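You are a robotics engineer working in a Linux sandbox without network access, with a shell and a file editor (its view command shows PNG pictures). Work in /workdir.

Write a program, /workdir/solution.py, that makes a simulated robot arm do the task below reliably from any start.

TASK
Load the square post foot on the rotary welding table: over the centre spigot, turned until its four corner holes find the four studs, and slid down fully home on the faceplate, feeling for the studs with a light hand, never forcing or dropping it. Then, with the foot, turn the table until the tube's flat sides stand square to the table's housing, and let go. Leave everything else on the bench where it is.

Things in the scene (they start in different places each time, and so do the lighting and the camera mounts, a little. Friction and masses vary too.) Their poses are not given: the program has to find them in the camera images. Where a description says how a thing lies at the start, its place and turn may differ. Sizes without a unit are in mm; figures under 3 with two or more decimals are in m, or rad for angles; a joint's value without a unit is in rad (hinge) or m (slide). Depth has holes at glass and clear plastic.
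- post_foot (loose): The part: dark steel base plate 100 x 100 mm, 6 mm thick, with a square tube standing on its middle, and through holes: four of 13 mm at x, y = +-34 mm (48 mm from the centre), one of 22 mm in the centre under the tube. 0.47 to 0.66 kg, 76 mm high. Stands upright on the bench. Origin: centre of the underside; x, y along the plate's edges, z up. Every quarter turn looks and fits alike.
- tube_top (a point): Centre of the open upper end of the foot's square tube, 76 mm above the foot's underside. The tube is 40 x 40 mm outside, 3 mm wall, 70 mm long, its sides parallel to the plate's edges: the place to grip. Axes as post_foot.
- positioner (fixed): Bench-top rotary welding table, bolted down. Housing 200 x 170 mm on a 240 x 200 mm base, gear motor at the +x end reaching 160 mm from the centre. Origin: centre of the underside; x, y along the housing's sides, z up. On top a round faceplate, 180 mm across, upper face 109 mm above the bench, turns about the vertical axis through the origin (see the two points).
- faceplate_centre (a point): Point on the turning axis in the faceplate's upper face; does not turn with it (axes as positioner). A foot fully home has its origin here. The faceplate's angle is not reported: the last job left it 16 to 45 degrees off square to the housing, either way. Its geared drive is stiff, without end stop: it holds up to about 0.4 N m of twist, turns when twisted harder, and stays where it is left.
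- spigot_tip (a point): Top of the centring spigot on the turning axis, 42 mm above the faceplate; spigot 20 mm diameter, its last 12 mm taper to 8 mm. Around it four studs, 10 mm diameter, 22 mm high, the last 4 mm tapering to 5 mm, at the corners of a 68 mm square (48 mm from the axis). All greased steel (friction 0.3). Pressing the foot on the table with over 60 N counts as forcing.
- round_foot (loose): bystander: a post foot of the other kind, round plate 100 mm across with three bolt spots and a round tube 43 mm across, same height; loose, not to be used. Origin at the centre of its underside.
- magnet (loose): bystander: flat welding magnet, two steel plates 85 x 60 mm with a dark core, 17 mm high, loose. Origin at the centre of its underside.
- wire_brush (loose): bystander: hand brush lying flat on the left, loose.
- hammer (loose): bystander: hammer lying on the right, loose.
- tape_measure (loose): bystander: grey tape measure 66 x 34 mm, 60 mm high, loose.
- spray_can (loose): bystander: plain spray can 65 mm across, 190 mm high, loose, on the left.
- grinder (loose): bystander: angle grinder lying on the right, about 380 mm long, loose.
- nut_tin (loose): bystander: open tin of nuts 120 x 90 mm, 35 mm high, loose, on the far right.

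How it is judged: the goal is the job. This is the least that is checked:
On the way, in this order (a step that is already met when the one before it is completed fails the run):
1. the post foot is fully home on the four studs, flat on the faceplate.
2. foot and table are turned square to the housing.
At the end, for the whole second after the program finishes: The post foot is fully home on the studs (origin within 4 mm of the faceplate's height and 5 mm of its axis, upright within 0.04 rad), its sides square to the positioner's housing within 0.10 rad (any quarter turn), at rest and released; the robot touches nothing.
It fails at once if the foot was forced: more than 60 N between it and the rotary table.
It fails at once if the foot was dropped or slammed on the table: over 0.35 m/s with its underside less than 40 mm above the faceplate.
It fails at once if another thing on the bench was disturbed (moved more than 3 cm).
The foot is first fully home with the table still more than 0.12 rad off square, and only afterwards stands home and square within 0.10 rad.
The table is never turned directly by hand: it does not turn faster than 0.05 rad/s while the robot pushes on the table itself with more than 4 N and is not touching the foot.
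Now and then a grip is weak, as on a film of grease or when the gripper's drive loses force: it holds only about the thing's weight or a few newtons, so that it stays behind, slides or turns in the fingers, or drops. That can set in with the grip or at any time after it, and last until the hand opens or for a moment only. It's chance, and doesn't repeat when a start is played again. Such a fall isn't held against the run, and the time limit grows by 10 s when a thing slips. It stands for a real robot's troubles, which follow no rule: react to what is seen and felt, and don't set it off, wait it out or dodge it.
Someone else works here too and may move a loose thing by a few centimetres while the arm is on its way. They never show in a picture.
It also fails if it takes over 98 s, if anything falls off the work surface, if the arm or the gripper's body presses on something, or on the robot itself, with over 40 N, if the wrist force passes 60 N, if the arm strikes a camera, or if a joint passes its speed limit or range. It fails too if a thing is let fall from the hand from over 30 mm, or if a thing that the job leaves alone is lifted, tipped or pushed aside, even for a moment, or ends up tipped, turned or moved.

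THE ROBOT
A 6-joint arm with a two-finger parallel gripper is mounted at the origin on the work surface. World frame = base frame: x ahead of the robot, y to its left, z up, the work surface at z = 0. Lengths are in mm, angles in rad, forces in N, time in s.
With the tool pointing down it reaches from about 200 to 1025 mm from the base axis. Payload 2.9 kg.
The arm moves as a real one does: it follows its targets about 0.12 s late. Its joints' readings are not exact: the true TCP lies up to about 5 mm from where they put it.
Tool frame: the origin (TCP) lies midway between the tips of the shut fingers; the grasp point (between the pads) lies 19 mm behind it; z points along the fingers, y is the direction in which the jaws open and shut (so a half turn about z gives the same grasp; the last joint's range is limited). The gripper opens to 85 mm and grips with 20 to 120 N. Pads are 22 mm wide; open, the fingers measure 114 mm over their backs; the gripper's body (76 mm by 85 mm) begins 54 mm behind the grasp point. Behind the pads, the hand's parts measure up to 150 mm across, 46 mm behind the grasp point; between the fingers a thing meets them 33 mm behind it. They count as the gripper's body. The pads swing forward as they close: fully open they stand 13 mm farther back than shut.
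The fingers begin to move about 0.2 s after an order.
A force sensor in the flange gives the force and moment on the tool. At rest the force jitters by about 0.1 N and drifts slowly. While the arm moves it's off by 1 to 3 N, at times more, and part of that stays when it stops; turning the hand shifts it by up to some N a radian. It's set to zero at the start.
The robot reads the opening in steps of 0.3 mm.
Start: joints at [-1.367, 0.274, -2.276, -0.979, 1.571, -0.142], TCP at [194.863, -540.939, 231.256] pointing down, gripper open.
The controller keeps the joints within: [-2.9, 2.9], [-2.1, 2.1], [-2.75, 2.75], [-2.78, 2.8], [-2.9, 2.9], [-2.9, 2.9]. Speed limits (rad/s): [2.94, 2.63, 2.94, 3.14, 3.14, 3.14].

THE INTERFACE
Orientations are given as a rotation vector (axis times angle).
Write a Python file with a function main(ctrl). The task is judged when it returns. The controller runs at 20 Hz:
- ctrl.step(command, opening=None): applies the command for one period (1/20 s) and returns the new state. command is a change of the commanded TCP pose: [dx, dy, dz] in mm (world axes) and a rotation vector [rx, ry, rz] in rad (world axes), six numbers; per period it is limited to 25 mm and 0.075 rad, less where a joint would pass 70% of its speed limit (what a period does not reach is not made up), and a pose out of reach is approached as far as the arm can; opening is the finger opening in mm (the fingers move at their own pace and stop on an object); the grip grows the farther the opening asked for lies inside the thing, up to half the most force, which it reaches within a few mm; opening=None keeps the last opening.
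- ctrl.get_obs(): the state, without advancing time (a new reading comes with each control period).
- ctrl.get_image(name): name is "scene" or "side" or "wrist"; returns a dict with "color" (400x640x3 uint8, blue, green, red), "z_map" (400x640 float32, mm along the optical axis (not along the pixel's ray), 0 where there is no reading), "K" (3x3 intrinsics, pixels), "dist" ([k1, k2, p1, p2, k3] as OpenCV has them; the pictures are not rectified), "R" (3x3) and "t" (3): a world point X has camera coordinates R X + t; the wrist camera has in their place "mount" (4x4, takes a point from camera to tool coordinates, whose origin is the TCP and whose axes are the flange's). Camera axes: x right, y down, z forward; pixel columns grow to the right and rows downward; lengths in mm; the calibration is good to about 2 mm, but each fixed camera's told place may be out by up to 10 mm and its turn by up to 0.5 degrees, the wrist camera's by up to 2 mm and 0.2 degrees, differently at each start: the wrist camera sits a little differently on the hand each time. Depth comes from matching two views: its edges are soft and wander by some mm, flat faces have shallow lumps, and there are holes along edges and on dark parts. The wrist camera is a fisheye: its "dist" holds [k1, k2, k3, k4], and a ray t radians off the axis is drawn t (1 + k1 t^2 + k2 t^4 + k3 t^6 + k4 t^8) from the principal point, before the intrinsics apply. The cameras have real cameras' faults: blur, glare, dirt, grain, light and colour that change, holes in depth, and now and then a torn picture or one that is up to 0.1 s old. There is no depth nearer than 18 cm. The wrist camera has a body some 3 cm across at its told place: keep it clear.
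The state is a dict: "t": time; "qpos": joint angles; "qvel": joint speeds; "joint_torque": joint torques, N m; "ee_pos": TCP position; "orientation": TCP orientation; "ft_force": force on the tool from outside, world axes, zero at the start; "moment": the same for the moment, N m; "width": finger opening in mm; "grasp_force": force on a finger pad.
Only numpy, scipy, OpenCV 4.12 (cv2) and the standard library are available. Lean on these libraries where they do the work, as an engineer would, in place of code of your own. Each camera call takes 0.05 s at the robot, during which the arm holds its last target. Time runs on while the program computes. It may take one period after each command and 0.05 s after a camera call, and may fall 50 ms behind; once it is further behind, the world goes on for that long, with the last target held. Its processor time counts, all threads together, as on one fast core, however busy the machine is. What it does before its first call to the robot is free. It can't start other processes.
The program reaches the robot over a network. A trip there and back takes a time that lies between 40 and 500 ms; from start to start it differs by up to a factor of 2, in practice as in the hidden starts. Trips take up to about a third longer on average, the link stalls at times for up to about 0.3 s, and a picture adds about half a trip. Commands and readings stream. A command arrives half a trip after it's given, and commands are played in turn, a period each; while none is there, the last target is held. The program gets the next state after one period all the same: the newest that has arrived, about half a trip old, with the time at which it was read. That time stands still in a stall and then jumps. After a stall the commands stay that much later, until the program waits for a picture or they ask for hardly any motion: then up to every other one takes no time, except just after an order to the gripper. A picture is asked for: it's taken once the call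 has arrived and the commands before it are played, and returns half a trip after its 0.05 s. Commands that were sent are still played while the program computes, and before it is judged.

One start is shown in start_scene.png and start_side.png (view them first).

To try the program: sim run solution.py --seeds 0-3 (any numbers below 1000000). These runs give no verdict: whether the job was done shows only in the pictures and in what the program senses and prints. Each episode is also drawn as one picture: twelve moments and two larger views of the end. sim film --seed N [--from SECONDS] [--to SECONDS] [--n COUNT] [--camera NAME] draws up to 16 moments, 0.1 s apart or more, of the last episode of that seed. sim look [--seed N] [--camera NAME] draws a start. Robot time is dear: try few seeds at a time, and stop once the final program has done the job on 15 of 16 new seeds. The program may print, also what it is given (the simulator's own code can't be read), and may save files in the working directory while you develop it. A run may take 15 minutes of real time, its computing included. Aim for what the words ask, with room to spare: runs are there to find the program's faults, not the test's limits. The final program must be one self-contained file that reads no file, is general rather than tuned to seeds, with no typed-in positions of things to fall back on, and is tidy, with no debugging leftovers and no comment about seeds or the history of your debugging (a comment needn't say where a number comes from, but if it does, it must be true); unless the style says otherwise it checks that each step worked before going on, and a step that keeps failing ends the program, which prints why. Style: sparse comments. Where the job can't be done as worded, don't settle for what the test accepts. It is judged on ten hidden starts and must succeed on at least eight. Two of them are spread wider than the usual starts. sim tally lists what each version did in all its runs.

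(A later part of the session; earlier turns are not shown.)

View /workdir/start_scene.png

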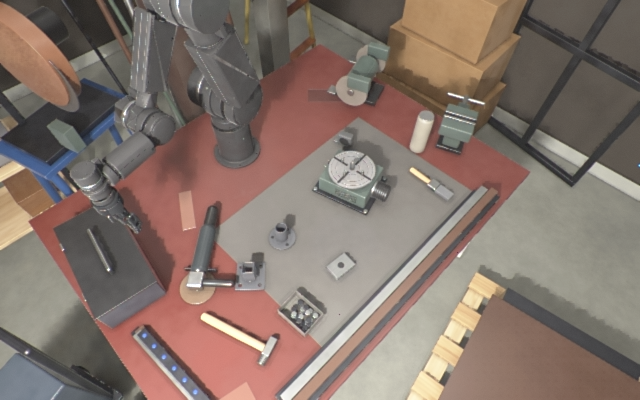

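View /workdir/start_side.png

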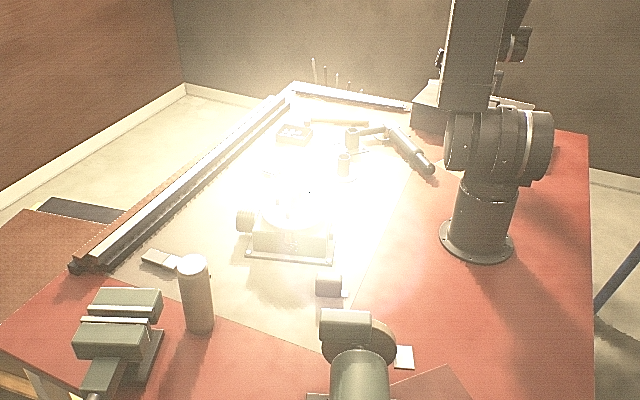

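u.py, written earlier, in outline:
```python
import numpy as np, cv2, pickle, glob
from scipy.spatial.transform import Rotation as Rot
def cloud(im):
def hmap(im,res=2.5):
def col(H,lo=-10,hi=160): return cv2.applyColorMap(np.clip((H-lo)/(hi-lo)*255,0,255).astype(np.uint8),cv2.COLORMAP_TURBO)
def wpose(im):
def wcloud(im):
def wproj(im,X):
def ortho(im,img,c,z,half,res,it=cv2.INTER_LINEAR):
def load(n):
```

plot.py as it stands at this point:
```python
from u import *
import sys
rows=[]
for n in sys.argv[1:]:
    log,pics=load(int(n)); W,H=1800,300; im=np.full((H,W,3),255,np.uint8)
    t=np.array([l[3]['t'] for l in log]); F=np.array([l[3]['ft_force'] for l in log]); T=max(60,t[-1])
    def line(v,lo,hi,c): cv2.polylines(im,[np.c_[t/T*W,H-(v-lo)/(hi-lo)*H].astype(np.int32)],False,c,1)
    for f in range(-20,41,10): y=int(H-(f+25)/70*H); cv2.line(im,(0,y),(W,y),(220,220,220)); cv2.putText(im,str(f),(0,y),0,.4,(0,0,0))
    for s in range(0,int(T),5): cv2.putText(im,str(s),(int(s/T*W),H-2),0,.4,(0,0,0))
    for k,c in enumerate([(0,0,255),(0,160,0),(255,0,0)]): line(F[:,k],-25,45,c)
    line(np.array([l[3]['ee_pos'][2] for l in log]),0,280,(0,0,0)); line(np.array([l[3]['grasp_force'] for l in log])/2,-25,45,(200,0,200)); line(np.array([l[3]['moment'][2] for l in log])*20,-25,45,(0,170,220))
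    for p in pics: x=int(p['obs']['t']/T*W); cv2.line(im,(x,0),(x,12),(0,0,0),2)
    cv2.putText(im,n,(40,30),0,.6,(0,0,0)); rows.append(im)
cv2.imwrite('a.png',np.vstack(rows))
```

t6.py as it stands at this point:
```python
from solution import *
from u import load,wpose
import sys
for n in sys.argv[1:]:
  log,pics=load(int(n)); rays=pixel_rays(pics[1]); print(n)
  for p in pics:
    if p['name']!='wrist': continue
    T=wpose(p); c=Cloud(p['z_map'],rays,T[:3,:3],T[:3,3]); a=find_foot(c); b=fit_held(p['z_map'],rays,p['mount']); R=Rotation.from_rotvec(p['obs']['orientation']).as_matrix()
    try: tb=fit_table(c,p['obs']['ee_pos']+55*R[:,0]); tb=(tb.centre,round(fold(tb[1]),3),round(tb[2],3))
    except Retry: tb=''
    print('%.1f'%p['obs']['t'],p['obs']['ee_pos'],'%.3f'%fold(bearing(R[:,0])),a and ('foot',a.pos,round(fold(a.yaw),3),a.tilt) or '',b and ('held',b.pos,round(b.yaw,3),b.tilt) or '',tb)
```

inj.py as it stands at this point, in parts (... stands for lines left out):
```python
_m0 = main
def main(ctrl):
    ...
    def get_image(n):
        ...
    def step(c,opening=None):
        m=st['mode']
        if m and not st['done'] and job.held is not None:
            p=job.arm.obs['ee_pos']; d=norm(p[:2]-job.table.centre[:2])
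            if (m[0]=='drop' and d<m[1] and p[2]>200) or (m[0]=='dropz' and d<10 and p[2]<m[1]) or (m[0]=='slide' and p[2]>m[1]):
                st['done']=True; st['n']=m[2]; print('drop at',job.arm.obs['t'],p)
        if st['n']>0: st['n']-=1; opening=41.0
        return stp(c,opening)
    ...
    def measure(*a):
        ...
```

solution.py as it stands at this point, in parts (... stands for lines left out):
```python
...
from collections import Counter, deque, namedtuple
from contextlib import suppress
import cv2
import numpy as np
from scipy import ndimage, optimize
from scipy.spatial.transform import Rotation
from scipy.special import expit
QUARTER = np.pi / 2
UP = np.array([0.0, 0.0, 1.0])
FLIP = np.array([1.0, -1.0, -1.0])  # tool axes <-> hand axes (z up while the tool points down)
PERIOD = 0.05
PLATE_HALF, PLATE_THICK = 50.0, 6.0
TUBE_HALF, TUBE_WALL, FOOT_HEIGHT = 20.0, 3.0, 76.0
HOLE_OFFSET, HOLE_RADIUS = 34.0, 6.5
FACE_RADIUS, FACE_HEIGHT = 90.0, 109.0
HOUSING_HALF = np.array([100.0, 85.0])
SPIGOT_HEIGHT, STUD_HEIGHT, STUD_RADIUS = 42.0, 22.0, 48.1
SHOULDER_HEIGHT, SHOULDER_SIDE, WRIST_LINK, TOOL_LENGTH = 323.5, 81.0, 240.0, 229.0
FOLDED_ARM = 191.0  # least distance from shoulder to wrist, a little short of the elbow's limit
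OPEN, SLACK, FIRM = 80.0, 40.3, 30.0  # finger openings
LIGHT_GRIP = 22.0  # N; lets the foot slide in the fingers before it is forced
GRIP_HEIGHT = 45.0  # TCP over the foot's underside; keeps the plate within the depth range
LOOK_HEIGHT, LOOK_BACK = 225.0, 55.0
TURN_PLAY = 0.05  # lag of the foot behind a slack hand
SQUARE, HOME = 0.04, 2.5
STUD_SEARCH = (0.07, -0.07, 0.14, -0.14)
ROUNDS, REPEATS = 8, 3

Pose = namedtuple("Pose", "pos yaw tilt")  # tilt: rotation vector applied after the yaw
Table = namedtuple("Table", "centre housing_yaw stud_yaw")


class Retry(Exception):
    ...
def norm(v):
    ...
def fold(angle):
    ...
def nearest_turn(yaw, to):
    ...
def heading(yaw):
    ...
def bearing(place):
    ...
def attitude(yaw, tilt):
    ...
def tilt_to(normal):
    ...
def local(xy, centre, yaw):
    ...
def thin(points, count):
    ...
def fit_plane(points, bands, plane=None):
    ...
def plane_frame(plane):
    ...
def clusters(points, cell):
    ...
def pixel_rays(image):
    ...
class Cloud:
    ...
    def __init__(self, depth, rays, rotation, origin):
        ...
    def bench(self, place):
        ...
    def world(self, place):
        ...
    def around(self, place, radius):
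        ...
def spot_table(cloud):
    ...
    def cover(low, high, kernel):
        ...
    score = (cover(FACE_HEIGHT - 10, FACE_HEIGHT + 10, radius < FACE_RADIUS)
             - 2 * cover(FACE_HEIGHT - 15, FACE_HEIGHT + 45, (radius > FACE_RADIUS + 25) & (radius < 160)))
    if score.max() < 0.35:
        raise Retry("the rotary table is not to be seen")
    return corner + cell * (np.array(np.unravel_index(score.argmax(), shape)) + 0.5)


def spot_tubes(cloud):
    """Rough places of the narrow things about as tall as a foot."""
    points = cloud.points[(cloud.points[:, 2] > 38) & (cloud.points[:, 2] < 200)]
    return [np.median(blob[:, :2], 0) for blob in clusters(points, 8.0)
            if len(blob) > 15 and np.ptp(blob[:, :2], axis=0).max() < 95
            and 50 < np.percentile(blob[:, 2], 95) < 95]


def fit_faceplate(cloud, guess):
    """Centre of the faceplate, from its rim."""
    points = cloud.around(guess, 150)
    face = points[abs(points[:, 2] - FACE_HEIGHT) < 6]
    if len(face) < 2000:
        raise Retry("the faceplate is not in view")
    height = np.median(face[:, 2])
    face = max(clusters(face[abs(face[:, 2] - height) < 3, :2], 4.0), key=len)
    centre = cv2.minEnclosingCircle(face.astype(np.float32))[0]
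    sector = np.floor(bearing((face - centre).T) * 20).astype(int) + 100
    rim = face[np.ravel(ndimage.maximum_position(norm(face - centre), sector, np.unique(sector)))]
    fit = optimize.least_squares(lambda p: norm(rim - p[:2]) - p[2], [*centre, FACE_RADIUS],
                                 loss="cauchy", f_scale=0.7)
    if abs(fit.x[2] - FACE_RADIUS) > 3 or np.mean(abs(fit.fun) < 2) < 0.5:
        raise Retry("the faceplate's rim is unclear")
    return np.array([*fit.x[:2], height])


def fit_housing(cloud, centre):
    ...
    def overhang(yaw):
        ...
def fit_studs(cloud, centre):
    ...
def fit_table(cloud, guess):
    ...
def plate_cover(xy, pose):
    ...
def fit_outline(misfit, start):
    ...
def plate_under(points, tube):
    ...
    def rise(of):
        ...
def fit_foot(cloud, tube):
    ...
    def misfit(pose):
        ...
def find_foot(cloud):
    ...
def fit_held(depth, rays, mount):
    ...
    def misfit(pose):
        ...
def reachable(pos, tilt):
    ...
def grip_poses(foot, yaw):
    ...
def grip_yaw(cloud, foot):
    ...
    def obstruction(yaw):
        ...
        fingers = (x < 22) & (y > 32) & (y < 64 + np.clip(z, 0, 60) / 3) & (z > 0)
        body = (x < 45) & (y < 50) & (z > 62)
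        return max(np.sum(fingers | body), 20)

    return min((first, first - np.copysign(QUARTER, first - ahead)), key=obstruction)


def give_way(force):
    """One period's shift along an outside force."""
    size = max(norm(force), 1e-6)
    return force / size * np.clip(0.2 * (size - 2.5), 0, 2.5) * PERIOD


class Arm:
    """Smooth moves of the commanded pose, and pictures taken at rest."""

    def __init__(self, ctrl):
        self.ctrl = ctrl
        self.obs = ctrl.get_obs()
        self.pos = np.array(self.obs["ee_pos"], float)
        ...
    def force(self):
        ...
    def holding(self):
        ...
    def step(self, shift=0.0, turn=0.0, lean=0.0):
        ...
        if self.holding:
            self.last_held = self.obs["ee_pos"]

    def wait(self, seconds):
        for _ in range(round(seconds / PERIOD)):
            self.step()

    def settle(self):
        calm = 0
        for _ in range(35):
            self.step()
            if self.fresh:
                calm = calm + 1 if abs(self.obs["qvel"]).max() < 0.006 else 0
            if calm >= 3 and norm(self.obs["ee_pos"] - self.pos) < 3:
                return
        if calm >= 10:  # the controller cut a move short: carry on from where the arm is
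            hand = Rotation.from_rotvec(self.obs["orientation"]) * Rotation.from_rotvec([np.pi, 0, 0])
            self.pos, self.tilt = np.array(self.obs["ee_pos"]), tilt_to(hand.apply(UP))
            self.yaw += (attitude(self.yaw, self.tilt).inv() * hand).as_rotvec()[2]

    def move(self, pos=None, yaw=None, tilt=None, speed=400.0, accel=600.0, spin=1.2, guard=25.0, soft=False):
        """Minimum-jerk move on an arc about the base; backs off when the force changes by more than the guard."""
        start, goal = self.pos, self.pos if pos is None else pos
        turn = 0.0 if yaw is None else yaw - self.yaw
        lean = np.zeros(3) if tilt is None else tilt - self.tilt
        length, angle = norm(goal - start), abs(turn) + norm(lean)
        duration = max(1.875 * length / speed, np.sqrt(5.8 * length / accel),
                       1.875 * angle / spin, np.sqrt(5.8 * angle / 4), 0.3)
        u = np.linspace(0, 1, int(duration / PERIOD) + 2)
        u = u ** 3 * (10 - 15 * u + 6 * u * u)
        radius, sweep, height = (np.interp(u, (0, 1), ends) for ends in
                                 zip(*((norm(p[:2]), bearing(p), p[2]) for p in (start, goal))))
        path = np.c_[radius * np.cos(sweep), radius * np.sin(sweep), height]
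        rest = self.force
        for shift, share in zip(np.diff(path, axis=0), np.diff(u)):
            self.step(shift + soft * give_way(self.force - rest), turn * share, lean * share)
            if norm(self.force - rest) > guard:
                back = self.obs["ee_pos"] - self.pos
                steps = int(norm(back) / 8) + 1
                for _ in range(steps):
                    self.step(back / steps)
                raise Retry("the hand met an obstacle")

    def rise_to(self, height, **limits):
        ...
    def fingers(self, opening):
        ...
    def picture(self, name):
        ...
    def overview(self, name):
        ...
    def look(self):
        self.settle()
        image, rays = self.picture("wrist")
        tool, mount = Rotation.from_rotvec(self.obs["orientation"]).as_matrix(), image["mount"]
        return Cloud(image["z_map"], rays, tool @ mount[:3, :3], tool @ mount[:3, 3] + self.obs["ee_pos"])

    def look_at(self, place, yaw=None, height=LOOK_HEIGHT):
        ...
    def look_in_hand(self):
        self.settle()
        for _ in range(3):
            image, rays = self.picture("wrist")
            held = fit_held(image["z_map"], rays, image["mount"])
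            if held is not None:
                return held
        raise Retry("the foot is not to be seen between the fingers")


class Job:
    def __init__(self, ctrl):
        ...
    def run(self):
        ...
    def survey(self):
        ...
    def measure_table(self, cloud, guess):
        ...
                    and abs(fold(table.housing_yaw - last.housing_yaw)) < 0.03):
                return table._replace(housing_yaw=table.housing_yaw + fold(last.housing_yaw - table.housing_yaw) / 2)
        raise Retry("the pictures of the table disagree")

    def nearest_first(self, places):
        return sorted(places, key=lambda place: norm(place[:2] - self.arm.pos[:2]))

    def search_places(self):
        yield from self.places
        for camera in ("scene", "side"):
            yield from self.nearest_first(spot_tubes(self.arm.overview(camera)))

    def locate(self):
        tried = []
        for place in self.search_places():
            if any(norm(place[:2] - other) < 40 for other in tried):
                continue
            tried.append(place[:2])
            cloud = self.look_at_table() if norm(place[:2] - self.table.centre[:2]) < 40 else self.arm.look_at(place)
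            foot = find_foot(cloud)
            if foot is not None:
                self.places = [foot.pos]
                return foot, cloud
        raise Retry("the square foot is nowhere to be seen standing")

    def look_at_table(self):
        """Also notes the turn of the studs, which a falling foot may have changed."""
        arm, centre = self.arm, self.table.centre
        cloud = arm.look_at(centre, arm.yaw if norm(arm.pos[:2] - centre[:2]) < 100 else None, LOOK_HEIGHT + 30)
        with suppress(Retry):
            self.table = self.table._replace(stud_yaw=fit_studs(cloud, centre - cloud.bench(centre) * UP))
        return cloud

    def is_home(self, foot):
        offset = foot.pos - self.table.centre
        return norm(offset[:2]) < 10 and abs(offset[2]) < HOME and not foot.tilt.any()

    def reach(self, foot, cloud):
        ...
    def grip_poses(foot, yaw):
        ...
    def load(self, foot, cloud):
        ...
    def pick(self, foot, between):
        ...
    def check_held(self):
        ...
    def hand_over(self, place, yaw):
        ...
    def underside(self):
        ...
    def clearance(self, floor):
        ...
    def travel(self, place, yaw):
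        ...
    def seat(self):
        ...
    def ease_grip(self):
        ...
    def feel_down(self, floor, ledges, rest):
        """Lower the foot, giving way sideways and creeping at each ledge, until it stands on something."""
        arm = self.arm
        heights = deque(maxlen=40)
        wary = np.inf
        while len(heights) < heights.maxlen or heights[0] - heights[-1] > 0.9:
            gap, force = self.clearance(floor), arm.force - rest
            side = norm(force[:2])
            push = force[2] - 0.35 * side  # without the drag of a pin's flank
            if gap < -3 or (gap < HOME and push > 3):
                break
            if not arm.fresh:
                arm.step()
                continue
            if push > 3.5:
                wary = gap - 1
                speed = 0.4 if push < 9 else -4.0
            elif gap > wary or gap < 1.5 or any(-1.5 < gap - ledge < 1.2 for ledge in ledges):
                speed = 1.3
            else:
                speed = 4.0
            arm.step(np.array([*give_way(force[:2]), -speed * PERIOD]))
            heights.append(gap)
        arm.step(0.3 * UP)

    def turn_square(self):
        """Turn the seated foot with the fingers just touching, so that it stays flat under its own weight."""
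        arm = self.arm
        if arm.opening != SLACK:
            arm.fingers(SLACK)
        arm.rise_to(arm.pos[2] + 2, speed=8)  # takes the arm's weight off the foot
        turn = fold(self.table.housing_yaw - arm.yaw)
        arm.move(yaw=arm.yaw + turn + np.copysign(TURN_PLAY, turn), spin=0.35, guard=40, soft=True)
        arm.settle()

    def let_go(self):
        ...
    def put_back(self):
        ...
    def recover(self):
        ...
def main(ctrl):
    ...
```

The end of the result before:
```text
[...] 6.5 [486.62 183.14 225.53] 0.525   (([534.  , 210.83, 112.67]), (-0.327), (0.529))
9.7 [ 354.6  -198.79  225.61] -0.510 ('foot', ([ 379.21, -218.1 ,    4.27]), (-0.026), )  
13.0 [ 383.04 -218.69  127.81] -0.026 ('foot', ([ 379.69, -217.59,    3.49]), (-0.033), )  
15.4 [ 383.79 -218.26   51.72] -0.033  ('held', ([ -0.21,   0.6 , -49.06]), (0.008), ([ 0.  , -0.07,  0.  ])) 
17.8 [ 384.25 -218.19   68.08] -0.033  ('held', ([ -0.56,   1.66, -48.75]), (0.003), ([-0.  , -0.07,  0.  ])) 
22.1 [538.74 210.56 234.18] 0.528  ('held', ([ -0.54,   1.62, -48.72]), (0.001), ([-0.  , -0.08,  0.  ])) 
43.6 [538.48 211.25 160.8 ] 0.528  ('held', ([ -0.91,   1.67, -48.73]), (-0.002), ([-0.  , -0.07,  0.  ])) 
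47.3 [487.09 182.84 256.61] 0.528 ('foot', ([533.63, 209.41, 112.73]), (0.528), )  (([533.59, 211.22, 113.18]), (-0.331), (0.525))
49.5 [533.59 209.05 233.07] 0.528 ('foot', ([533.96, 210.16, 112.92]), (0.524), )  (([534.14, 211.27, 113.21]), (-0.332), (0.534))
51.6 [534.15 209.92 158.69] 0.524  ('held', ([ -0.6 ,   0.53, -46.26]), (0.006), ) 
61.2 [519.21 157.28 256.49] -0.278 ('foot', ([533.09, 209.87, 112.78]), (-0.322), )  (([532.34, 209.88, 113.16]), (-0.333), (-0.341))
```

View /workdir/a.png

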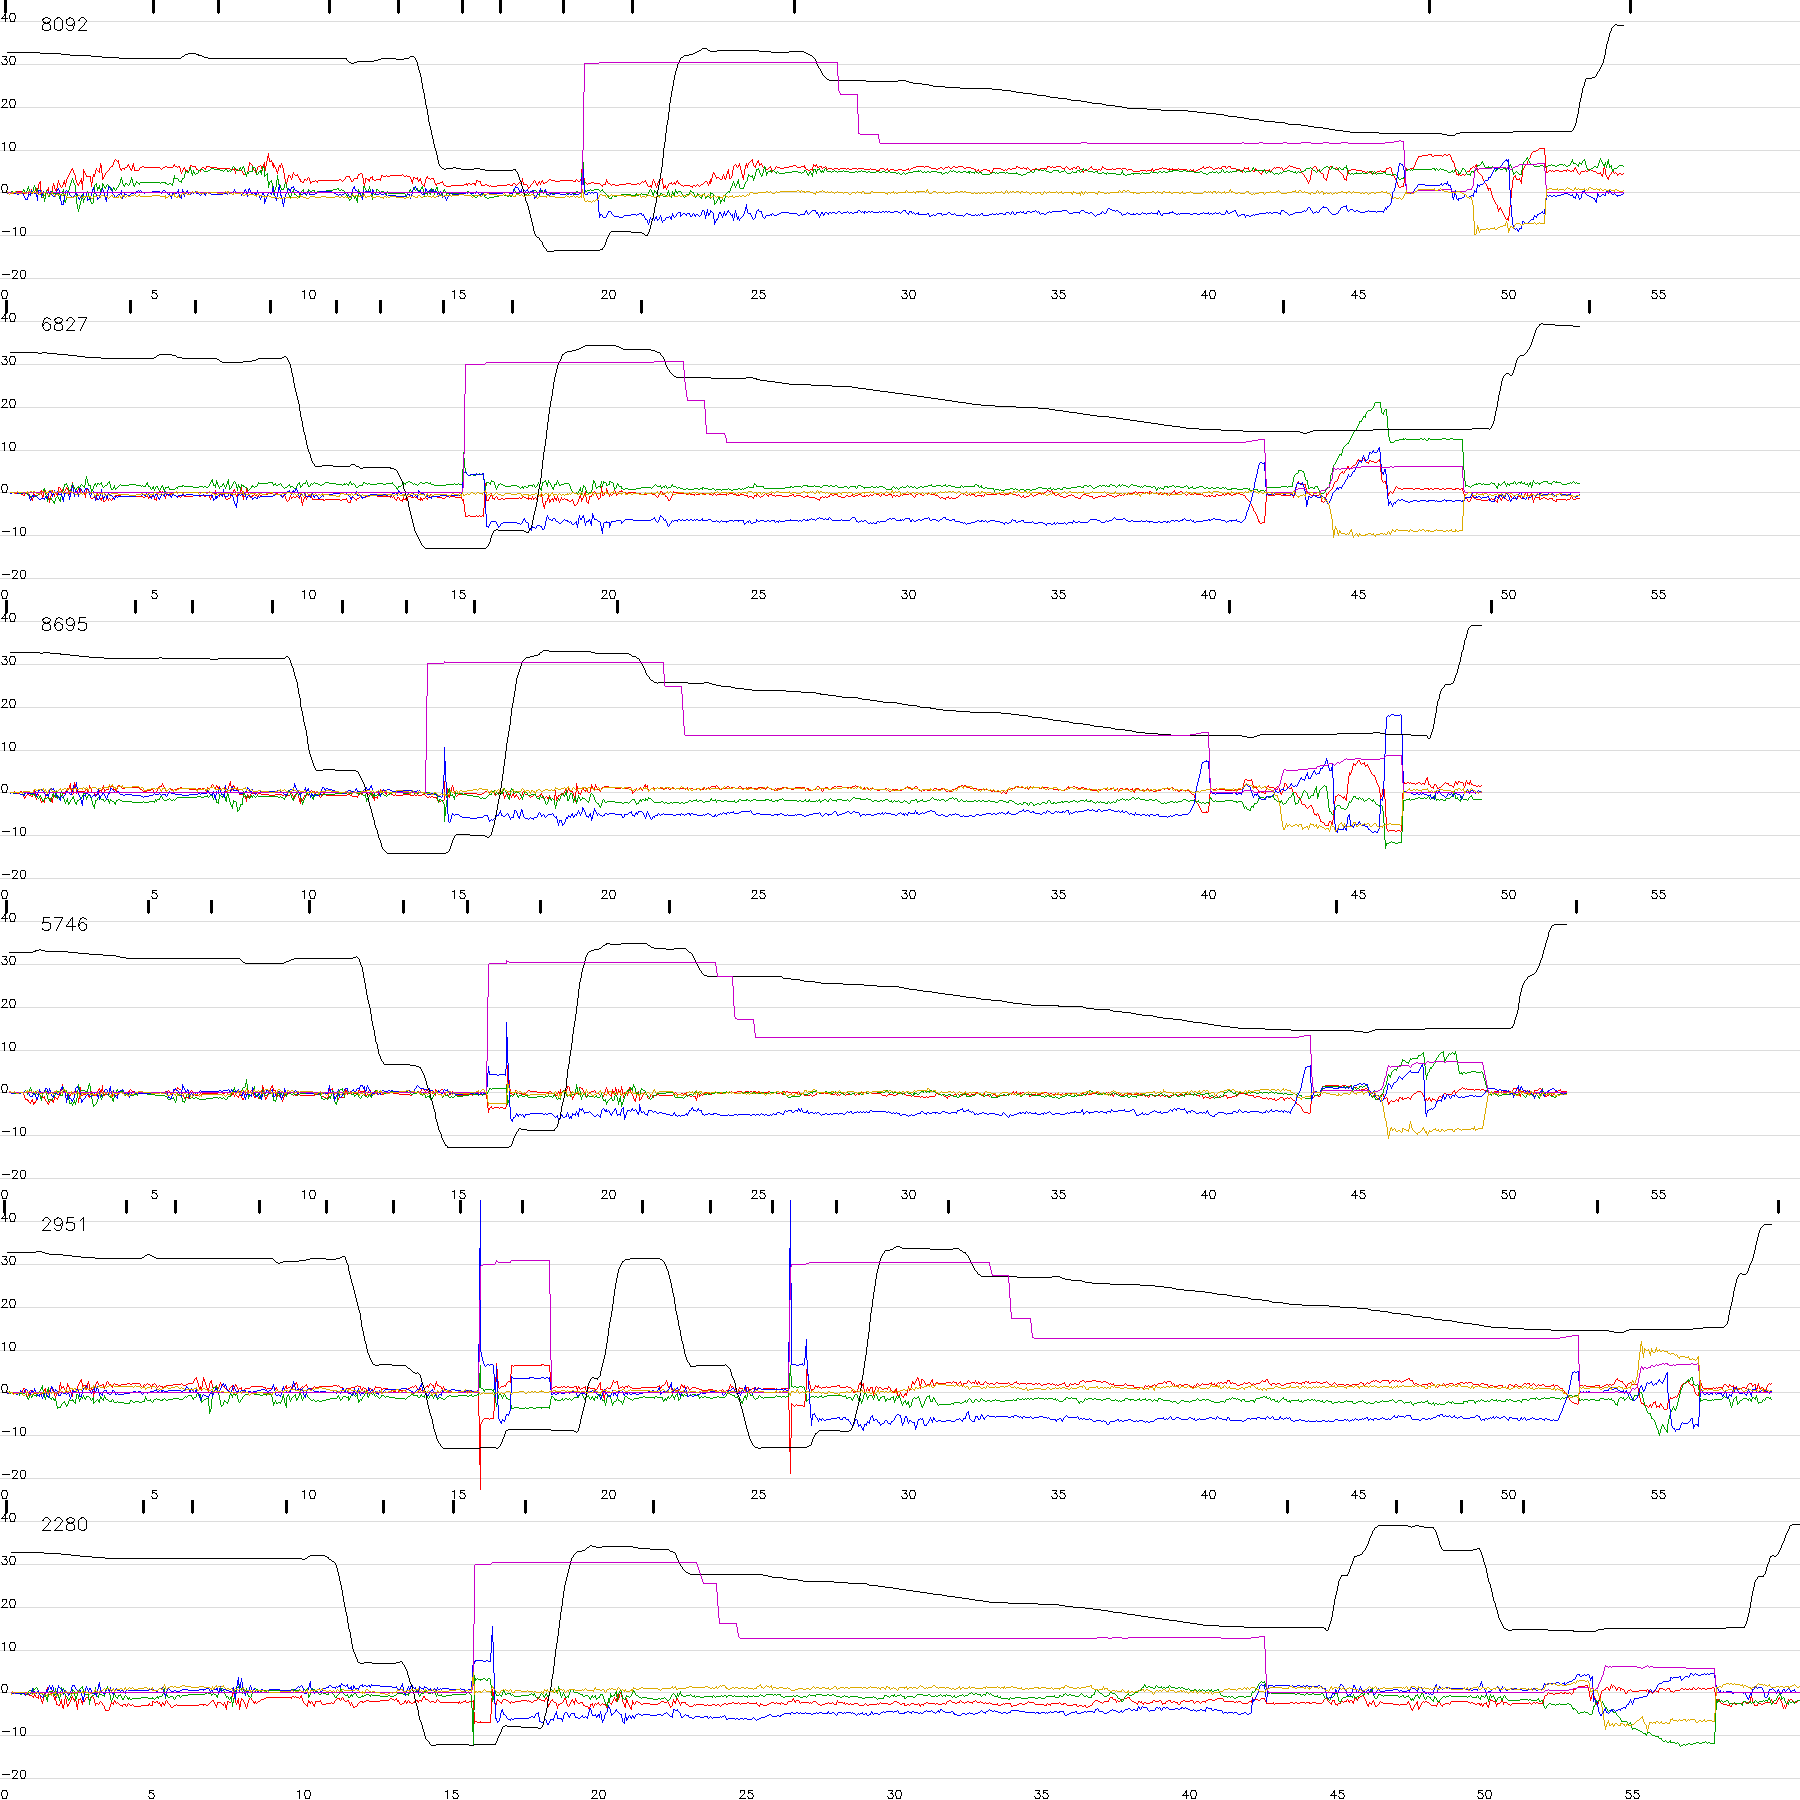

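```bash
cd /workdir; python3 - <<'E'
s=open('solution.py').read()
def rep(a,b):
    global s
    assert s.count(a)==1,(s.count(a),a)
    s=s.replace(a,b)
def between(a,b,new):
    global s
    i=s.index(a); j=s.index(b,i); s=s[:i]+new+s[j:]
between("def spot_tubes(","def fit_faceplate(",'''def spot_tubes(cloud):
    """Rough places of the narrow things about as tall as a foot, with room for the hand over them."""
    height = cloud.points[:, 2]
    tall = cloud.points[(height > 170) & (height < 300), :2]
    places = [np.median(blob[:, :2], 0) for blob in clusters(cloud.points[(height > 38) & (height < 200)], 8.0)
              if len(blob) > 15 and np.ptp(blob[:, :2], axis=0).max() < 95
              and 50 < np.percentile(blob[:, 2], 95) < 95]
    return [place for place in places if np.sum(norm(tall - place) < 100) < 20]


''')
between("    def settle(","    def move(",'''    def settle(self):
        """Wait until the arm is at rest; False if it has come to rest away from the commanded pose."""
        calm = 0
        for _ in range(35):
            self.step()
            if self.fresh:
                calm = calm + 1 if abs(self.obs["qvel"]).max() < 0.006 else 0
            if calm >= 3 and norm(self.obs["ee_pos"] - self.pos) < 3:
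                return True
        return calm < 10

    def resync(self):
        """Carry on from where the arm is, after the controller has cut a move short."""
        hand = Rotation.from_rotvec(self.obs["orientation"]) * Rotation.from_rotvec([np.pi, 0, 0])
        self.pos, self.tilt = np.array(self.obs["ee_pos"]), tilt_to(hand.apply(UP))
        self.yaw += (attitude(self.yaw, self.tilt).inv() * hand).as_rotvec()[2]

''')
rep('''        self.settle()
        image, rays = self.picture("wrist")
        tool''','''        if not self.settle():
            self.resync()
        image, rays = self.picture("wrist")
        tool''')
rep('''            self.step(shift + soft * give_way(self.force - rest), turn * share, lean * share)
''','''            if soft:
                shift = shift + give_way(self.force - rest)
            self.step(shift, turn * share, lean * share)
''')
between("def give_way(","class Arm:",'''def give_way(force):
    """One period's sideways shift along an outside force."""
    side = force * [1, 1, 0]
    size = max(norm(side), 1e-6)
    return side / size * np.clip(0.2 * (size - 2.5), 0, 2.0) * PERIOD


''')
rep("arm.step(np.array([*give_way(force[:2]), -speed * PERIOD]))","arm.step(give_way(force) - speed * PERIOD * UP)")
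rep('''guard=40, soft=True)
        arm.settle()''','''guard=40, soft=True)
        arm.wait(0.3)''')
rep("  # takes the arm's weight off the foot","  # so that the arm does not sag onto the foot")
between("    def search_places(","    def look_at_table(",'''    def locate(self):
        queue, cameras, tried = list(self.places), ["scene", "side"], []
        while queue or cameras:
            if not queue:
                queue = self.nearest_first(spot_tubes(self.arm.overview(cameras.pop(0))))
                continue
            place = queue.pop(0)[:2]
            if any(norm(place - other) < 40 for other in tried):
                continue
            tried.append(place)
            cloud = self.look_at_table() if norm(place - self.table.centre[:2]) < 40 else self.arm.look_at(place)
            foot = find_foot(cloud)
            if foot is not None:
                self.places = [foot.pos]
                return foot, cloud
            queue += [tube for tube in spot_tubes(cloud) if norm(tube - place) < 250]
            queue[1:] = self.nearest_first(queue[1:])
        raise Retry("the square foot is nowhere to be seen standing")

''')
rep("            queue[1:] = self.nearest_first(queue[1:])\n","")
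rep("""            queue += [tube for tube in spot_tubes(cloud) if norm(tube - place) < 250]
""","""            queue = self.nearest_first(queue + [tube for tube in spot_tubes(cloud) if norm(tube - place) < 250])
""")
rep("ROUNDS, REPEATS = 8, 3","ROUNDS, REPEATS = 8, 3")
open('solution.py','w').write(s)
s=open('inj.py').read()
s=s.replace("opening=41.0","opening=m[3]").replace("    job.run()","    try: job.run()\n    except Retry as e: print('giving up',e)")
s=s.replace("        return t\n","        if m[0]=='fold': globals()['FOLDED_ARM']=m[1]\n        return t\n")
open('inj.py','w').write(s)
E
python3 - <<'E'
from solution import *
from u import load,glob,wpose
for f in sorted(glob.glob('d/run*')):
    pics=load(f)[1]; im=pics[0]; c=Cloud(im['z_map'],pixel_rays(im),im['R'].T,-im['R'].T@im['t']); rays=pixel_rays(pics[1])
    print(f,spot_table(c),np.round(spot_tubes(c)).tolist())
    for p in pics[1:4]:
        T=wpose(p); print('      ',np.round([t for t in spot_tubes(Cloud(p['z_map'],rays,T[:3,:3],T[:3,3])) if norm(t-T[:2,3])<270]).tolist(),end='')
    print()
E
echo '{"8092":["drop",470,8,60],"6827":["drop",130,8,60],"8695":["fold",222],"6375":["drop",25,8,60]}' > modes.json
cat solution.py inj.py hook.py > dev.py; sim run dev.py --seeds 8-11;python3 plot.py 8092 6827 8695 6375
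```

View /workdir/a.png

```text
d/run_0730.pkl [447. 239.] [[317.0, 404.0], [344.0, 359.0], [428.0, -125.0], [625.0, -243.0]]
       [[444.0, -135.0], [616.0, -248.0]]       [[326.0, 401.0]]       [[618.0, -246.0]]
d/run_1966.pkl [537. 125.] [[293.0, 393.0], [357.0, -208.0], [595.0, -245.0]]
       []       []       [[368.0, -203.0]]
d/run_2280.pkl [537. 215.] [[331.0, 370.0], [376.0, -211.0], [573.0, -253.0]]
       [[342.0, 371.0]]       [[341.0, 370.0]]       [[370.0, -216.0]]
d/run_2467.pkl [501. 263.] [[336.0, 407.0], [454.0, -184.0], [555.0, -295.0]]
       [[339.0, 401.0]]       [[339.0, 402.0]]       [[451.0, -190.0], [543.0, -303.0]]
d/run_2496.pkl [579. 119.] [[327.0, 398.0], [540.0, -142.0], [576.0, -283.0]]
       [[481.0, 144.0]]       []       [[548.0, -145.0], [580.0, -290.0]]
d/run_2951.pkl [597. 113.] [[298.0, 328.0], [476.0, -96.0], [582.0, -340.0]]
       [[485.0, 126.0]]       []       [[584.0, -353.0]]
d/run_3995.pkl [555. 251.] [[293.0, 354.0], [513.0, -145.0], [587.0, -259.0]]
       [[518.0, -149.0], [584.0, -269.0]]       []       [[511.0, -152.0], [593.0, -267.0]]
d/run_4888.pkl [507. 173.] [[310.0, 412.0], [482.0, -168.0], [631.0, -184.0]]
       [[502.0, -179.0], [628.0, -207.0]]       []       [[505.0, -176.0], [649.0, -219.0]]
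d/run_5746.pkl [645. 197.] [[296.0, 395.0], [565.0, -308.0], [559.0, -172.0]]
       []       []       [[557.0, -170.0], [554.0, -312.0]]
d/run_6375.pkl [573. 155.] [[292.0, 387.0], [518.0, -131.0], [589.0, -309.0]]
       [[472.0, 194.0]]       []       [[537.0, -149.0], [600.0, -302.0]]
d/run_6827.pkl [519. 137.] [[273.0, 344.0], [483.0, -164.0], [612.0, -52.0]]
       [[616.0, -65.0]]       [[603.0, -55.0]]       [[484.0, -185.0], [616.0, -69.0]]
d/run_7547.pkl [459. 209.] [[315.0, 398.0], [545.0, -227.0], [581.0, -379.0]]
       [[551.0, -223.0], [572.0, -383.0]]       [[325.0, 398.0], [349.0, 200.0]]       [[529.0, -208.0], [580.0, -383.0]]
d/run_8092.pkl [483. 335.] [[282.0, 335.0], [429.0, -144.0], [556.0, -343.0]]
       [[290.0, 364.0]]       [[270.0, 349.0]]       [[418.0, -162.0], [543.0, -337.0]]
d/run_8287.pkl [501. 329.] [[305.0, 412.0], [460.0, -206.0], [586.0, -122.0]]
       [[324.0, 402.0]]       [[336.0, 409.0]]       [[454.0, -221.0], [606.0, -137.0]]
d/run_8695.pkl [543. 137.] [[286.0, 372.0], [374.0, -216.0], [644.0, -234.0]]
       []       []       [[367.0, -231.0]]
d/run_9871.pkl [507.  95.] [[300.0, 375.0], [440.0, -125.0], [543.0, -199.0]]
       [[446.0, -132.0]]       [[445.0, -138.0]]       [[437.0, -142.0], [538.0, -215.0]]
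seed 8: ran (75.76 s, 0.64 s of it while the program computed)
  peaks (forces smoothed over 0.04 s; joint_speed as a share of its limit): {'wrist_N': 13.34, 'joint_speed': 0.41}; upsets: ['post_foot was moved 16 mm at 14.2 s']
  printed:
    d/run_8092.pkl
    INJECT ['drop', 470, 8, 60]
    drop at 23.25 [ 432.2233923  -125.04149404  231.82957097]
    At 26 s: the foot has slipped out of the fingers.
    Done: the foot is home, 0.001 rad off square.
seed 9: ran (39.74 s, 0.33 s of it while the program computed)
  peaks (forces smoothed over 0.04 s; joint_speed as a share of its limit): {'wrist_N': 29.26, 'joint_speed': 0.4}; upsets: ['post_foot was moved 22 mm at 10.2 s']
  printed:
    d/run_6827.pkl
    INJECT ['drop', 130, 8, 60]
    drop at 20.0417 [530.5476264   10.19758826 237.15899297]
    At 22 s: the foot is not to be seen between the fingers.
    Done: the foot is home, 0.003 rad off square.
seed 10: ran (62.08 s, 0.33 s of it while the program computed)
  peaks (forces smoothed over 0.04 s; joint_speed as a share of its limit): {'wrist_N': 19.3, 'joint_speed': 0.33}
  printed:
    d/run_8695.pkl
    INJECT ['fold', 222]
    Done: the foot is home, 0.007 rad off square.
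seed 11: ran (37.9 s, 0.33 s of it while the program computed)
  peaks (forces smoothed over 0.04 s; joint_speed as a share of its limit): {'wrist_N': 27.71, 'joint_speed': 0.27}
  printed:
    d/run_6375.pkl
    INJECT ['drop', 25, 8, 60]
    drop at 19.9417 [583.90108602 140.80604674 231.49039559]
    At 21 s: the foot is not to be seen between the fingers.
    Done: the foot is home, 0.004 rad off square.
seed 8 drawn, picture: /workdir/pics/film_38_8.png
seed 9 drawn, picture: /workdir/pics/film_38_9.png
seed 10 drawn, picture: /workdir/pics/film_38_10.png
seed 11 drawn, picture: /workdir/pics/film_38_11.png
4 run
```

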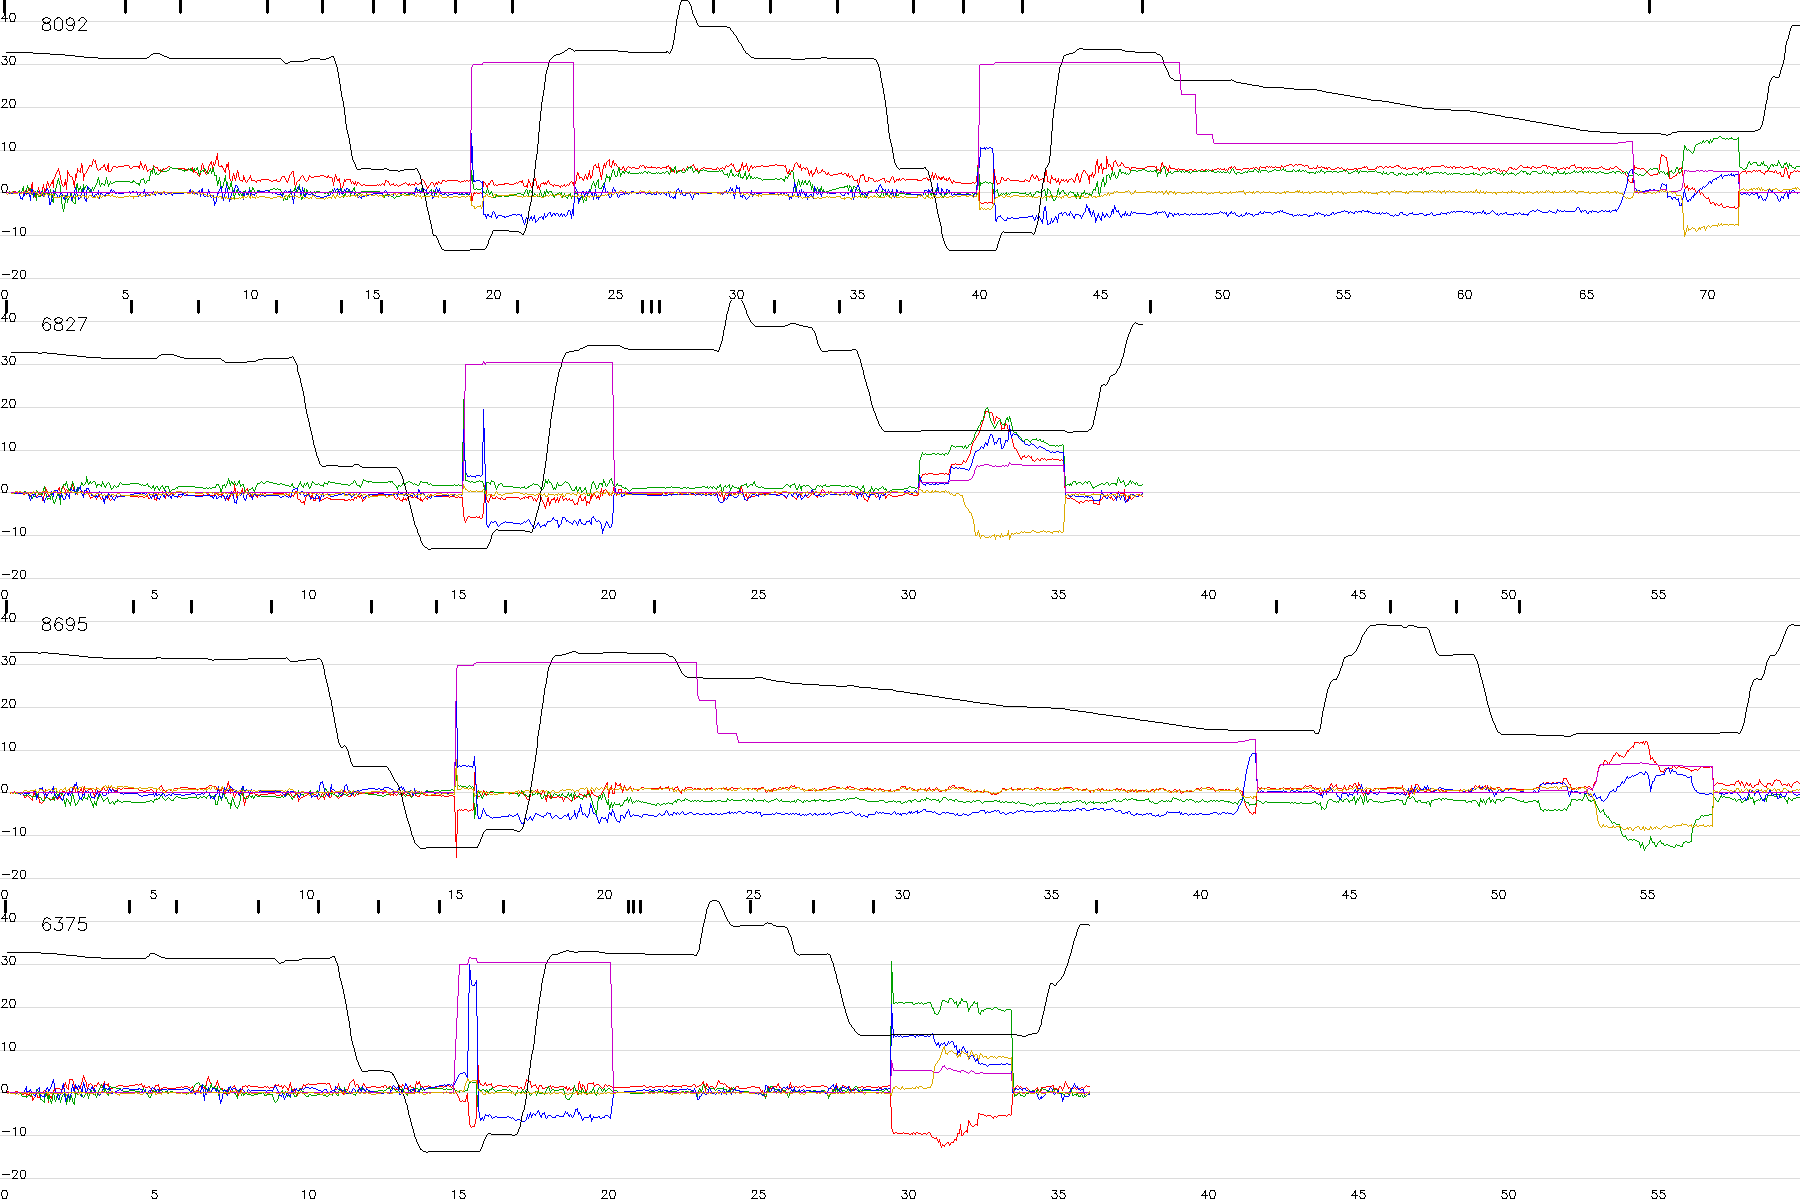

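```bash
cd /workdir; python3 -c "
from u import *
log,pics=load(6375); show(log,15.4,16.9)
for f in sorted(glob.glob('d/run*')):
    log,pics=load(f); i=[k for k,l in enumerate(log) if l[3]['grasp_force']>40]
    if i: print(f,[round(float(l[3]['ft_force'][2])) for l in log[i[0]:i[0]+22]])
"; python3 t6.py 8695 6375 6827| sed 's/np.float64//g;s/array//g;s/(\[0., 0., 0.\])//g'
```

```text
15.40 [ 529.29 -132.37   44.15] [ 0.43 -0.41  1.  ] 0.158 0.159 [ 1.33 -0.52] F [-1.74  0.27  4.4 ] M [0.07 0.69 0.02] 39.2 60
15.45 [ 529.29 -132.37   44.15] [ 0.43 -0.41  1.  ] 0.158 0.159 [ 1.33 -0.53] F [-1.97  0.35  4.65] M [0.06 0.71 0.02] 39.2 60
15.52 [ 529.29 -132.37   44.23] [ 0.43 -0.41  0.92] 0.158 0.159 [ 1.33 -0.53] F [-2.13  0.44  4.47] M [0.05 0.7  0.09] 39.2 60
15.57 [ 529.29 -132.37   44.72] [ 0.44 -0.41  0.44] 0.158 0.158 [ 1.35 -0.52] F [-0.17  0.43  3.24] M [0.04 0.46 0.16] 39.2 60
15.58 [ 529.29 -132.37   45.81] [ 0.44 -0.4  -0.65] 0.158 0.158 [ 1.34 -0.52] F [-0.37  0.52  3.23] M [0.06 0.45 0.17] 39.2 60
15.66 [ 529.29 -132.37   47.51] [ 0.46 -0.42 -2.41] 0.158 0.158 [ 1.44 -0.58] F [-7.25  2.46 29.99] M [0.46 1.75 0.14] 39.2 63
15.70 [ 529.29 -132.37   49.7 ] [ 0.46 -0.42 -4.59] 0.158 0.158 [ 1.51 -0.6 ] F [-7.98  2.66 25.28] M [0.51 1.85 0.14] 39.2 63
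15.76 [ 529.29 -132.37   52.15] [ 0.46 -0.42 -7.04] 0.158 0.158 [ 1.51 -0.6 ] F [-7.84  2.52 25.07] M [0.51 1.86 0.14] 39.2 63
15.81 [ 529.29 -132.37   54.61] [ 0.46 -0.42 -9.49] 0.158 0.158 [ 1.51 -0.61] F [-7.84  2.46 25.1 ] M [0.5  1.85 0.15] 39.2 63
15.87 [ 529.29 -132.37   56.8 ] [  0.45  -0.41 -11.69] 0.158 0.158 [ 1.38 -0.54] F [-5.41  2.11 26.13] M [0.35 1.39 0.14] 39.2 63
15.90 [ 529.29 -132.37   58.5 ] [  0.34  -0.38 -13.35] 0.158 0.158 [ 0.47 -0.15] F [ 9.75 -3.19  9.63] M [-0.7  -1.38  0.07] 39.2 61
15.96 [ 529.29 -132.37   59.59] [ -0.5   -0.01 -14.22] 0.158 0.158 [-3.81  1.65] F [ 3.29  0.76 -3.65] M [-0.14 -0.36  0.02] 39.2 61
16.01 [ 529.29 -132.37   60.07] [ -0.84   0.13 -13.43] 0.158 0.158 [-6.51  2.78] F [ 1.97  0.65 -6.34] M [0.04 0.02 0.01] 39.2 61
16.07 [ 529.29 -132.37   60.15] [-0.09 -0.18 -9.99] 0.158 0.158 [-5.11  2.19] F [ 1.64  0.78 -5.83] M [0.02 0.05 0.01] 39.2 61
16.12 [ 529.29 -132.37   60.15] [ 1.12 -0.69 -6.08] 0.158 0.158 [-1.51  0.69] F [ 1.75  0.75 -6.52] M [-0.01  0.01 -0.01] 39.2 61
16.17 [ 529.29 -132.37   60.15] [ 2.31 -1.18 -2.4 ] 0.158 0.158 [ 2.36 -0.92] F [ 2.43  0.3  -4.95] M [-0.01  0.01 -0.02] 39.2 61
16.22 [ 529.29 -132.37   60.15] [ 3.   -1.47  0.27] 0.158 0.158 [ 5.08 -2.06] F [ 1.73  0.79 -5.19] M [-0.02 -0.04  0.01] 39.2 61
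16.27 [ 529.29 -132.37   60.15] [ 2.88 -1.42  1.57] 0.158 0.158 [ 5.73 -2.33] F [ 1.9   0.06 -5.48] M [-0.02 -0.04 -0.  ] 39.2 61
16.32 [ 529.29 -132.37   60.15] [ 2.22 -1.14  1.7 ] 0.158 0.158 [ 4.65 -1.88] F [ 2.04  0.81 -5.14] M [-0.  0. -0.] 39.2 61
16.37 [ 529.29 -132.37   60.15] [ 1.44 -0.82  1.28] 0.158 0.158 [ 2.94 -1.16] F [ 2.23  0.75 -5.49] M [-0.    0.03  0.  ] 39.2 61
16.42 [ 529.29 -132.37   60.15] [ 0.94 -0.61  1.01] 0.158 0.158 [ 1.86 -0.71] F [ 1.36  1.32 -5.88] M [0.02 0.03 0.  ] 39.2 61
16.46 [ 529.29 -132.37   60.15] [ 0.72 -0.52  0.9 ] 0.158 0.158 [ 1.42 -0.54] F [ 1.35  0.79 -5.85] M [-0.  0. -0.] 39.2 61
16.51 [ 529.29 -132.37   60.15] [ 0.62 -0.48  0.84] 0.158 0.158 [ 1.19 -0.43] F [ 1.45  0.29 -5.62] M [0.01 0.01 0.  ] 39.2 61
16.57 [ 529.29 -132.37   60.15] [ 0.57 -0.46  0.81] 0.158 0.158 [ 1.05 -0.38] F [ 1.76  0.56 -5.8 ] M [-0.    0.01  0.  ] 39.2 61
16.84 [ 529.29 -132.37   60.22] [ 0.25 -0.32  0.57] 0.158 0.158 [ 0.36 -0.09] F [ 1.39  0.67 -5.64] M [-0.01  0.01  0.  ] 39.2 61
16.89 [ 529.29 -132.37   60.65] [ 0.23 -0.31  0.12] 0.158 0.158 [ 0.31 -0.07] F [ 1.46  0.68 -5.66] M [ 0.01 -0.    0.01] 39.2 61
d/run_0730.pkl [4, 4, 4, 4, 4, 4, 4, 4, 4, 4, 4, 4, 4, 4, 4, 4, 4, 4, 4, 4, 4, 4]
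d/run_1966.pkl [14, 3, 4, 4, 4, 4, 4, 4, 4, 4, 5, 16, 8, -4, -6, -7, -7, -6, -5, -6, -6, -6]
d/run_2280.pkl [7, 8, 8, 8, 8, 8, 8, 7, 7, 7, 7, 7, 7, 15, -6, -6, -7, -7, -4, -4, -5, -5]
d/run_2467.pkl [4, 6, 6, 6, 6, 6, 6, 6, 6, 6, 6, 11, -2, -6, -6, -7, -6, -6, -5, -6, -5, -5]
d/run_2496.pkl [4, 6, 6, 6, 6, 6, 6, 6, 6, 6, 6, 6, 4, -1, -3, -7, -5, -6, -6, -6, -6, -5]
d/run_2951.pkl [48, 10, 7, 7, 6, 7, 6, 7, 7, 6, -1, 6, -6, -6, -7, -6, -7, -6, -5, -5, -4, 4]
d/run_3995.pkl [28, 9, 8, 8, 8, 8, 8, 8, 8, 8, 8, 8, 7, 8, 7, 8, 8, 8, 8, 7, 8, 8]
d/run_4888.pkl [17, 20, 22, 22, 24, 25, 25, 25, 25, 16, 16, 17, 16, 16, 17, 17, 16, 16, 16, 16, 16, 16]
d/run_5746.pkl [6, 4, 4, 4, 4, 4, 4, 4, 4, 4, 4, 4, 7, 16, 10, -6, -7, -6, -5, -5, -6, -5]
d/run_6375.pkl [4, 5, 4, 5, 4, 3, 3, 30, 25, 25, 25, 26, 10, -4, -6, -6, -7, -5, -5, -5, -5, -5]
d/run_6827.pkl [5, 4, 4, 4, 4, 4, 4, 4, 4, 4, 4, 4, 20, 3, -7, -8, -7, -7, -7, -7, -7, -7]
d/run_7547.pkl [19, 21, 21, 23, 24, 18, 19, 19, 19, 19, 19, 19, 19, 19, 19, 19, 19, 19, 19, 19, 19, 19]
d/run_8092.pkl [14, 3, 3, 3, 3, 3, 3, 3, 3, 3, -5, -5, -6, -5, -5, -6, -6, -5, -4, -4, -5, -6]
d/run_8287.pkl [7, 7, 6, 6, 7, 7, 7, 7, 7, 7, 6, 7, 1, -5, -6, -6, -6, -5, -6, -6, -6, -5]
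d/run_8695.pkl [25, 6, 6, 6, 6, 6, 6, 6, 6, 6, 6, 6, 6, 8, -5, -6, -6, -6, -5, -4, -5, -5]
d/run_9871.pkl [10, 5, 6, 6, 5, 5, 5, 5, 5, 5, 5, 5, 5, 0, -5, -5, -5, -5, -5, -5, -5, -5]
8695
4.5 [489.83 122.87 225.43] 0.246   (([536.54, 122.49, 108.31]), (-0.257), (0.542))
6.4 [489.59  93.82 225.84] 0.542   (([536.35, 122.15, 108.27]), (-0.255), (0.541))
9.1 [ 386.76 -223.56  225.39] -0.523 ('foot', ([ 378.12, -231.96,   -1.25]), (0.518), )  
12.4 [ 381.55 -238.1   124.3 ] 0.518 ('foot', ([ 377.98, -232.11,   -1.14]), (0.505), )  
14.7 [ 380.74 -238.23   48.57] 0.504  ('held', ([  0.87,   0.61, -49.74]), (0.01), ([ 0.  , -0.14,  0.  ])) 
17.0 [ 382.11 -239.18   65.36] 0.505  ('held', ([  0.76,   1.16, -49.94]), (0.002), ([ 0.  , -0.14,  0.  ])) 
22.0 [542.39 123.69 229.82] 0.540  ('held', ([  0.88,   0.74, -49.93]), (0.01), ([ 0.  , -0.14,  0.  ])) 
42.8 [542.39 124.13 158.1 ] 0.539  ('held', ([ -0.59,   0.87, -49.92]), (0.006), ([ 0.  , -0.13,  0.  ])) 
46.6 [489.24  93.51 256.03] 0.541 ('foot', ([536.1 , 120.76, 108.12]), (0.539), )  (([536.02, 122.23, 108.19]), (-0.253), (0.548))
48.9 [536.15 120.51 228.7 ] 0.540 ('foot', ([536.48, 121.34, 108.38]), (0.54), )  (([536.23, 122.47, 108.41]), (-0.257), (0.539))
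51.0 [536.67 121.16 154.24] 0.540  ('held', ([ -0.41,   0.42, -45.72]), (0.011), ) 
60.7 [525.3   67.87 256.21] -0.206 ('foot', ([536.52, 120.67, 108.19]), (-0.249), )  (([535.99, 120.71, 108.32]), (-0.251), (-0.268))
6375
4.3 [520.08 140.06 225.47] 0.264 ('foot', ([ 527.77, -132.35,    0.15]), (0.157), )  (([581.66, 161.21, 108.41]), (-0.341), (0.089))
5.9 [526.87 156.08 225.51] 0.090 ('foot', ([ 527.71, -132.71,    0.  ]), (0.161), )  (([581.4 , 161.32, 108.38]), (-0.344), (0.088))
8.6 [ 540.48 -282.81  225.45] -0.482   
10.6 [ 483.78 -134.92  225.37] -0.271 ('foot', ([ 527.47, -132.59,   -1.42]), (0.159), )  
12.6 [ 527.66 -132.96  120.84] 0.159 ('foot', ([ 529.29, -132.37,   -0.85]), (0.158), )  
14.7 [ 529.5  -132.75   44.93] 0.159  ('held', ([ -0.56,   0.95, -45.53]), (0.004), ) 
16.8 [ 529.62 -132.73   60.83] 0.158  ('held', ([ -0.92,  -0.97, -45.77]), (-0.004), ) 
20.9 [582.77 161.72 230.43] 0.088 ('foot', ([581.98, 160.53, 108.51]), (0.101), )  (([581.34, 161.63, 108.55]), (-0.34), (0.092))
21.1 [582.77 161.73 230.42] 0.088 ('foot', ([582.09, 160.46, 108.37]), (0.107), )  (([581.28, 161.64, 108.57]), (-0.344), (0.097))
21.4 [582.57 162.3  230.17] 0.089 ('foot', ([581.84, 160.69, 108.24]), (0.109), )  (([580.85, 161.75, 108.29]), (-0.343), (0.085))
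25.0 [527.14 156.17 255.88] 0.088 ('foot', ([581.82, 160.08, 108.44]), (0.105), )  (([581.25, 161.47, 108.57]), (-0.341), (0.093))
27.1 [581.97 159.71 229.11] 0.105 ('foot', ([581.88, 160.2 , 108.51]), (0.107), )  (([581.21, 161.7 , 108.55]), (-0.342), (0.081))
29.1 [581.98 159.71 153.93] 0.106  ('held', ([ -0.15,   1.14, -45.16]), (0.0), ) 
36.5 [530.94 181.75 256.36] -0.393 ('foot', ([580.87, 160.16, 108.38]), (-0.347), )  (([580.94, 162.1 , 108.45]), (-0.338), (-0.34))
6827
4.4 [465.98 122.29 225.41] 0.257 ('foot', ([ 493.15, -176.87,    3.36]), (0.2), )  (([524.63, 128.19, 111.96]), (0.185), (-0.383))
6.6 [473.64 148.47 225.48] -0.383 ('foot', ([ 491.96, -177.47,    3.86]), (0.183), )  (([523.82, 127.5 , 111.92]), (0.185), (-0.382))
9.2 [ 431.25 -146.41  225.43] -0.327 ('foot', ([ 493.04, -180.7 ,    3.42]), (0.199), )  
11.4 [ 492.98 -181.36  125.22] 0.198 ('foot', ([ 474.88, -190.14,    2.01]), (0.2), )  
12.7 [ 474.87 -190.68  123.32] 0.199 ('foot', ([ 475.22, -190.29,    2.33]), (0.199), )  
14.8 [ 475.2  -190.87   47.87] 0.199  ('held', ([ -0.38,   0.88, -45.78]), (0.005), ) 
17.2 [ 475.75 -190.58   64.5 ] 0.199  ('held', ([ -0.74,  -1.15, -46.13]), (-0.003), ) 
21.4 [524.99 128.01 233.42] -0.382 ('foot', ([524.3 , 125.91, 111.64]), (-0.385), )  (([524.38, 127.62, 112.15]), (0.183), (-0.382))
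21.7 [524.99 128.01 233.39] -0.382 ('foot', ([524.03, 126.  , 111.81]), (-0.391), )  (([524.34, 127.68, 112.19]), (0.182), (-0.385))
22.0 [524.99 128.01 233.38] -0.382 ('foot', ([524.23, 125.95, 111.87]), (-0.392), )  (([524.38, 127.68, 112.19]), (0.182), (-0.382))
25.8 [473.09 147.73 255.61] -0.382 ('foot', ([523.78, 125.92, 112.24]), (-0.382), )  (([524.12, 127.83, 112.58]), (0.185), (-0.388))
28.0 [523.82 125.24 232.53] -0.383 ('foot', ([524.23, 125.96, 111.87]), (-0.394), )  (([524.48, 127.67, 112.19]), (0.178), (-0.381))
30.0 [524.52 125.3  157.56] -0.394  ('held', ([ -1.26,   1.07, -46.16]), (-0.0), ) 
38.3 [470.7  114.2  256.64] 0.235 ('foot', ([524.55, 126.46, 112.16]), (0.182), )  (([524.47, 128.07, 112.48]), (0.186), (0.17))
```

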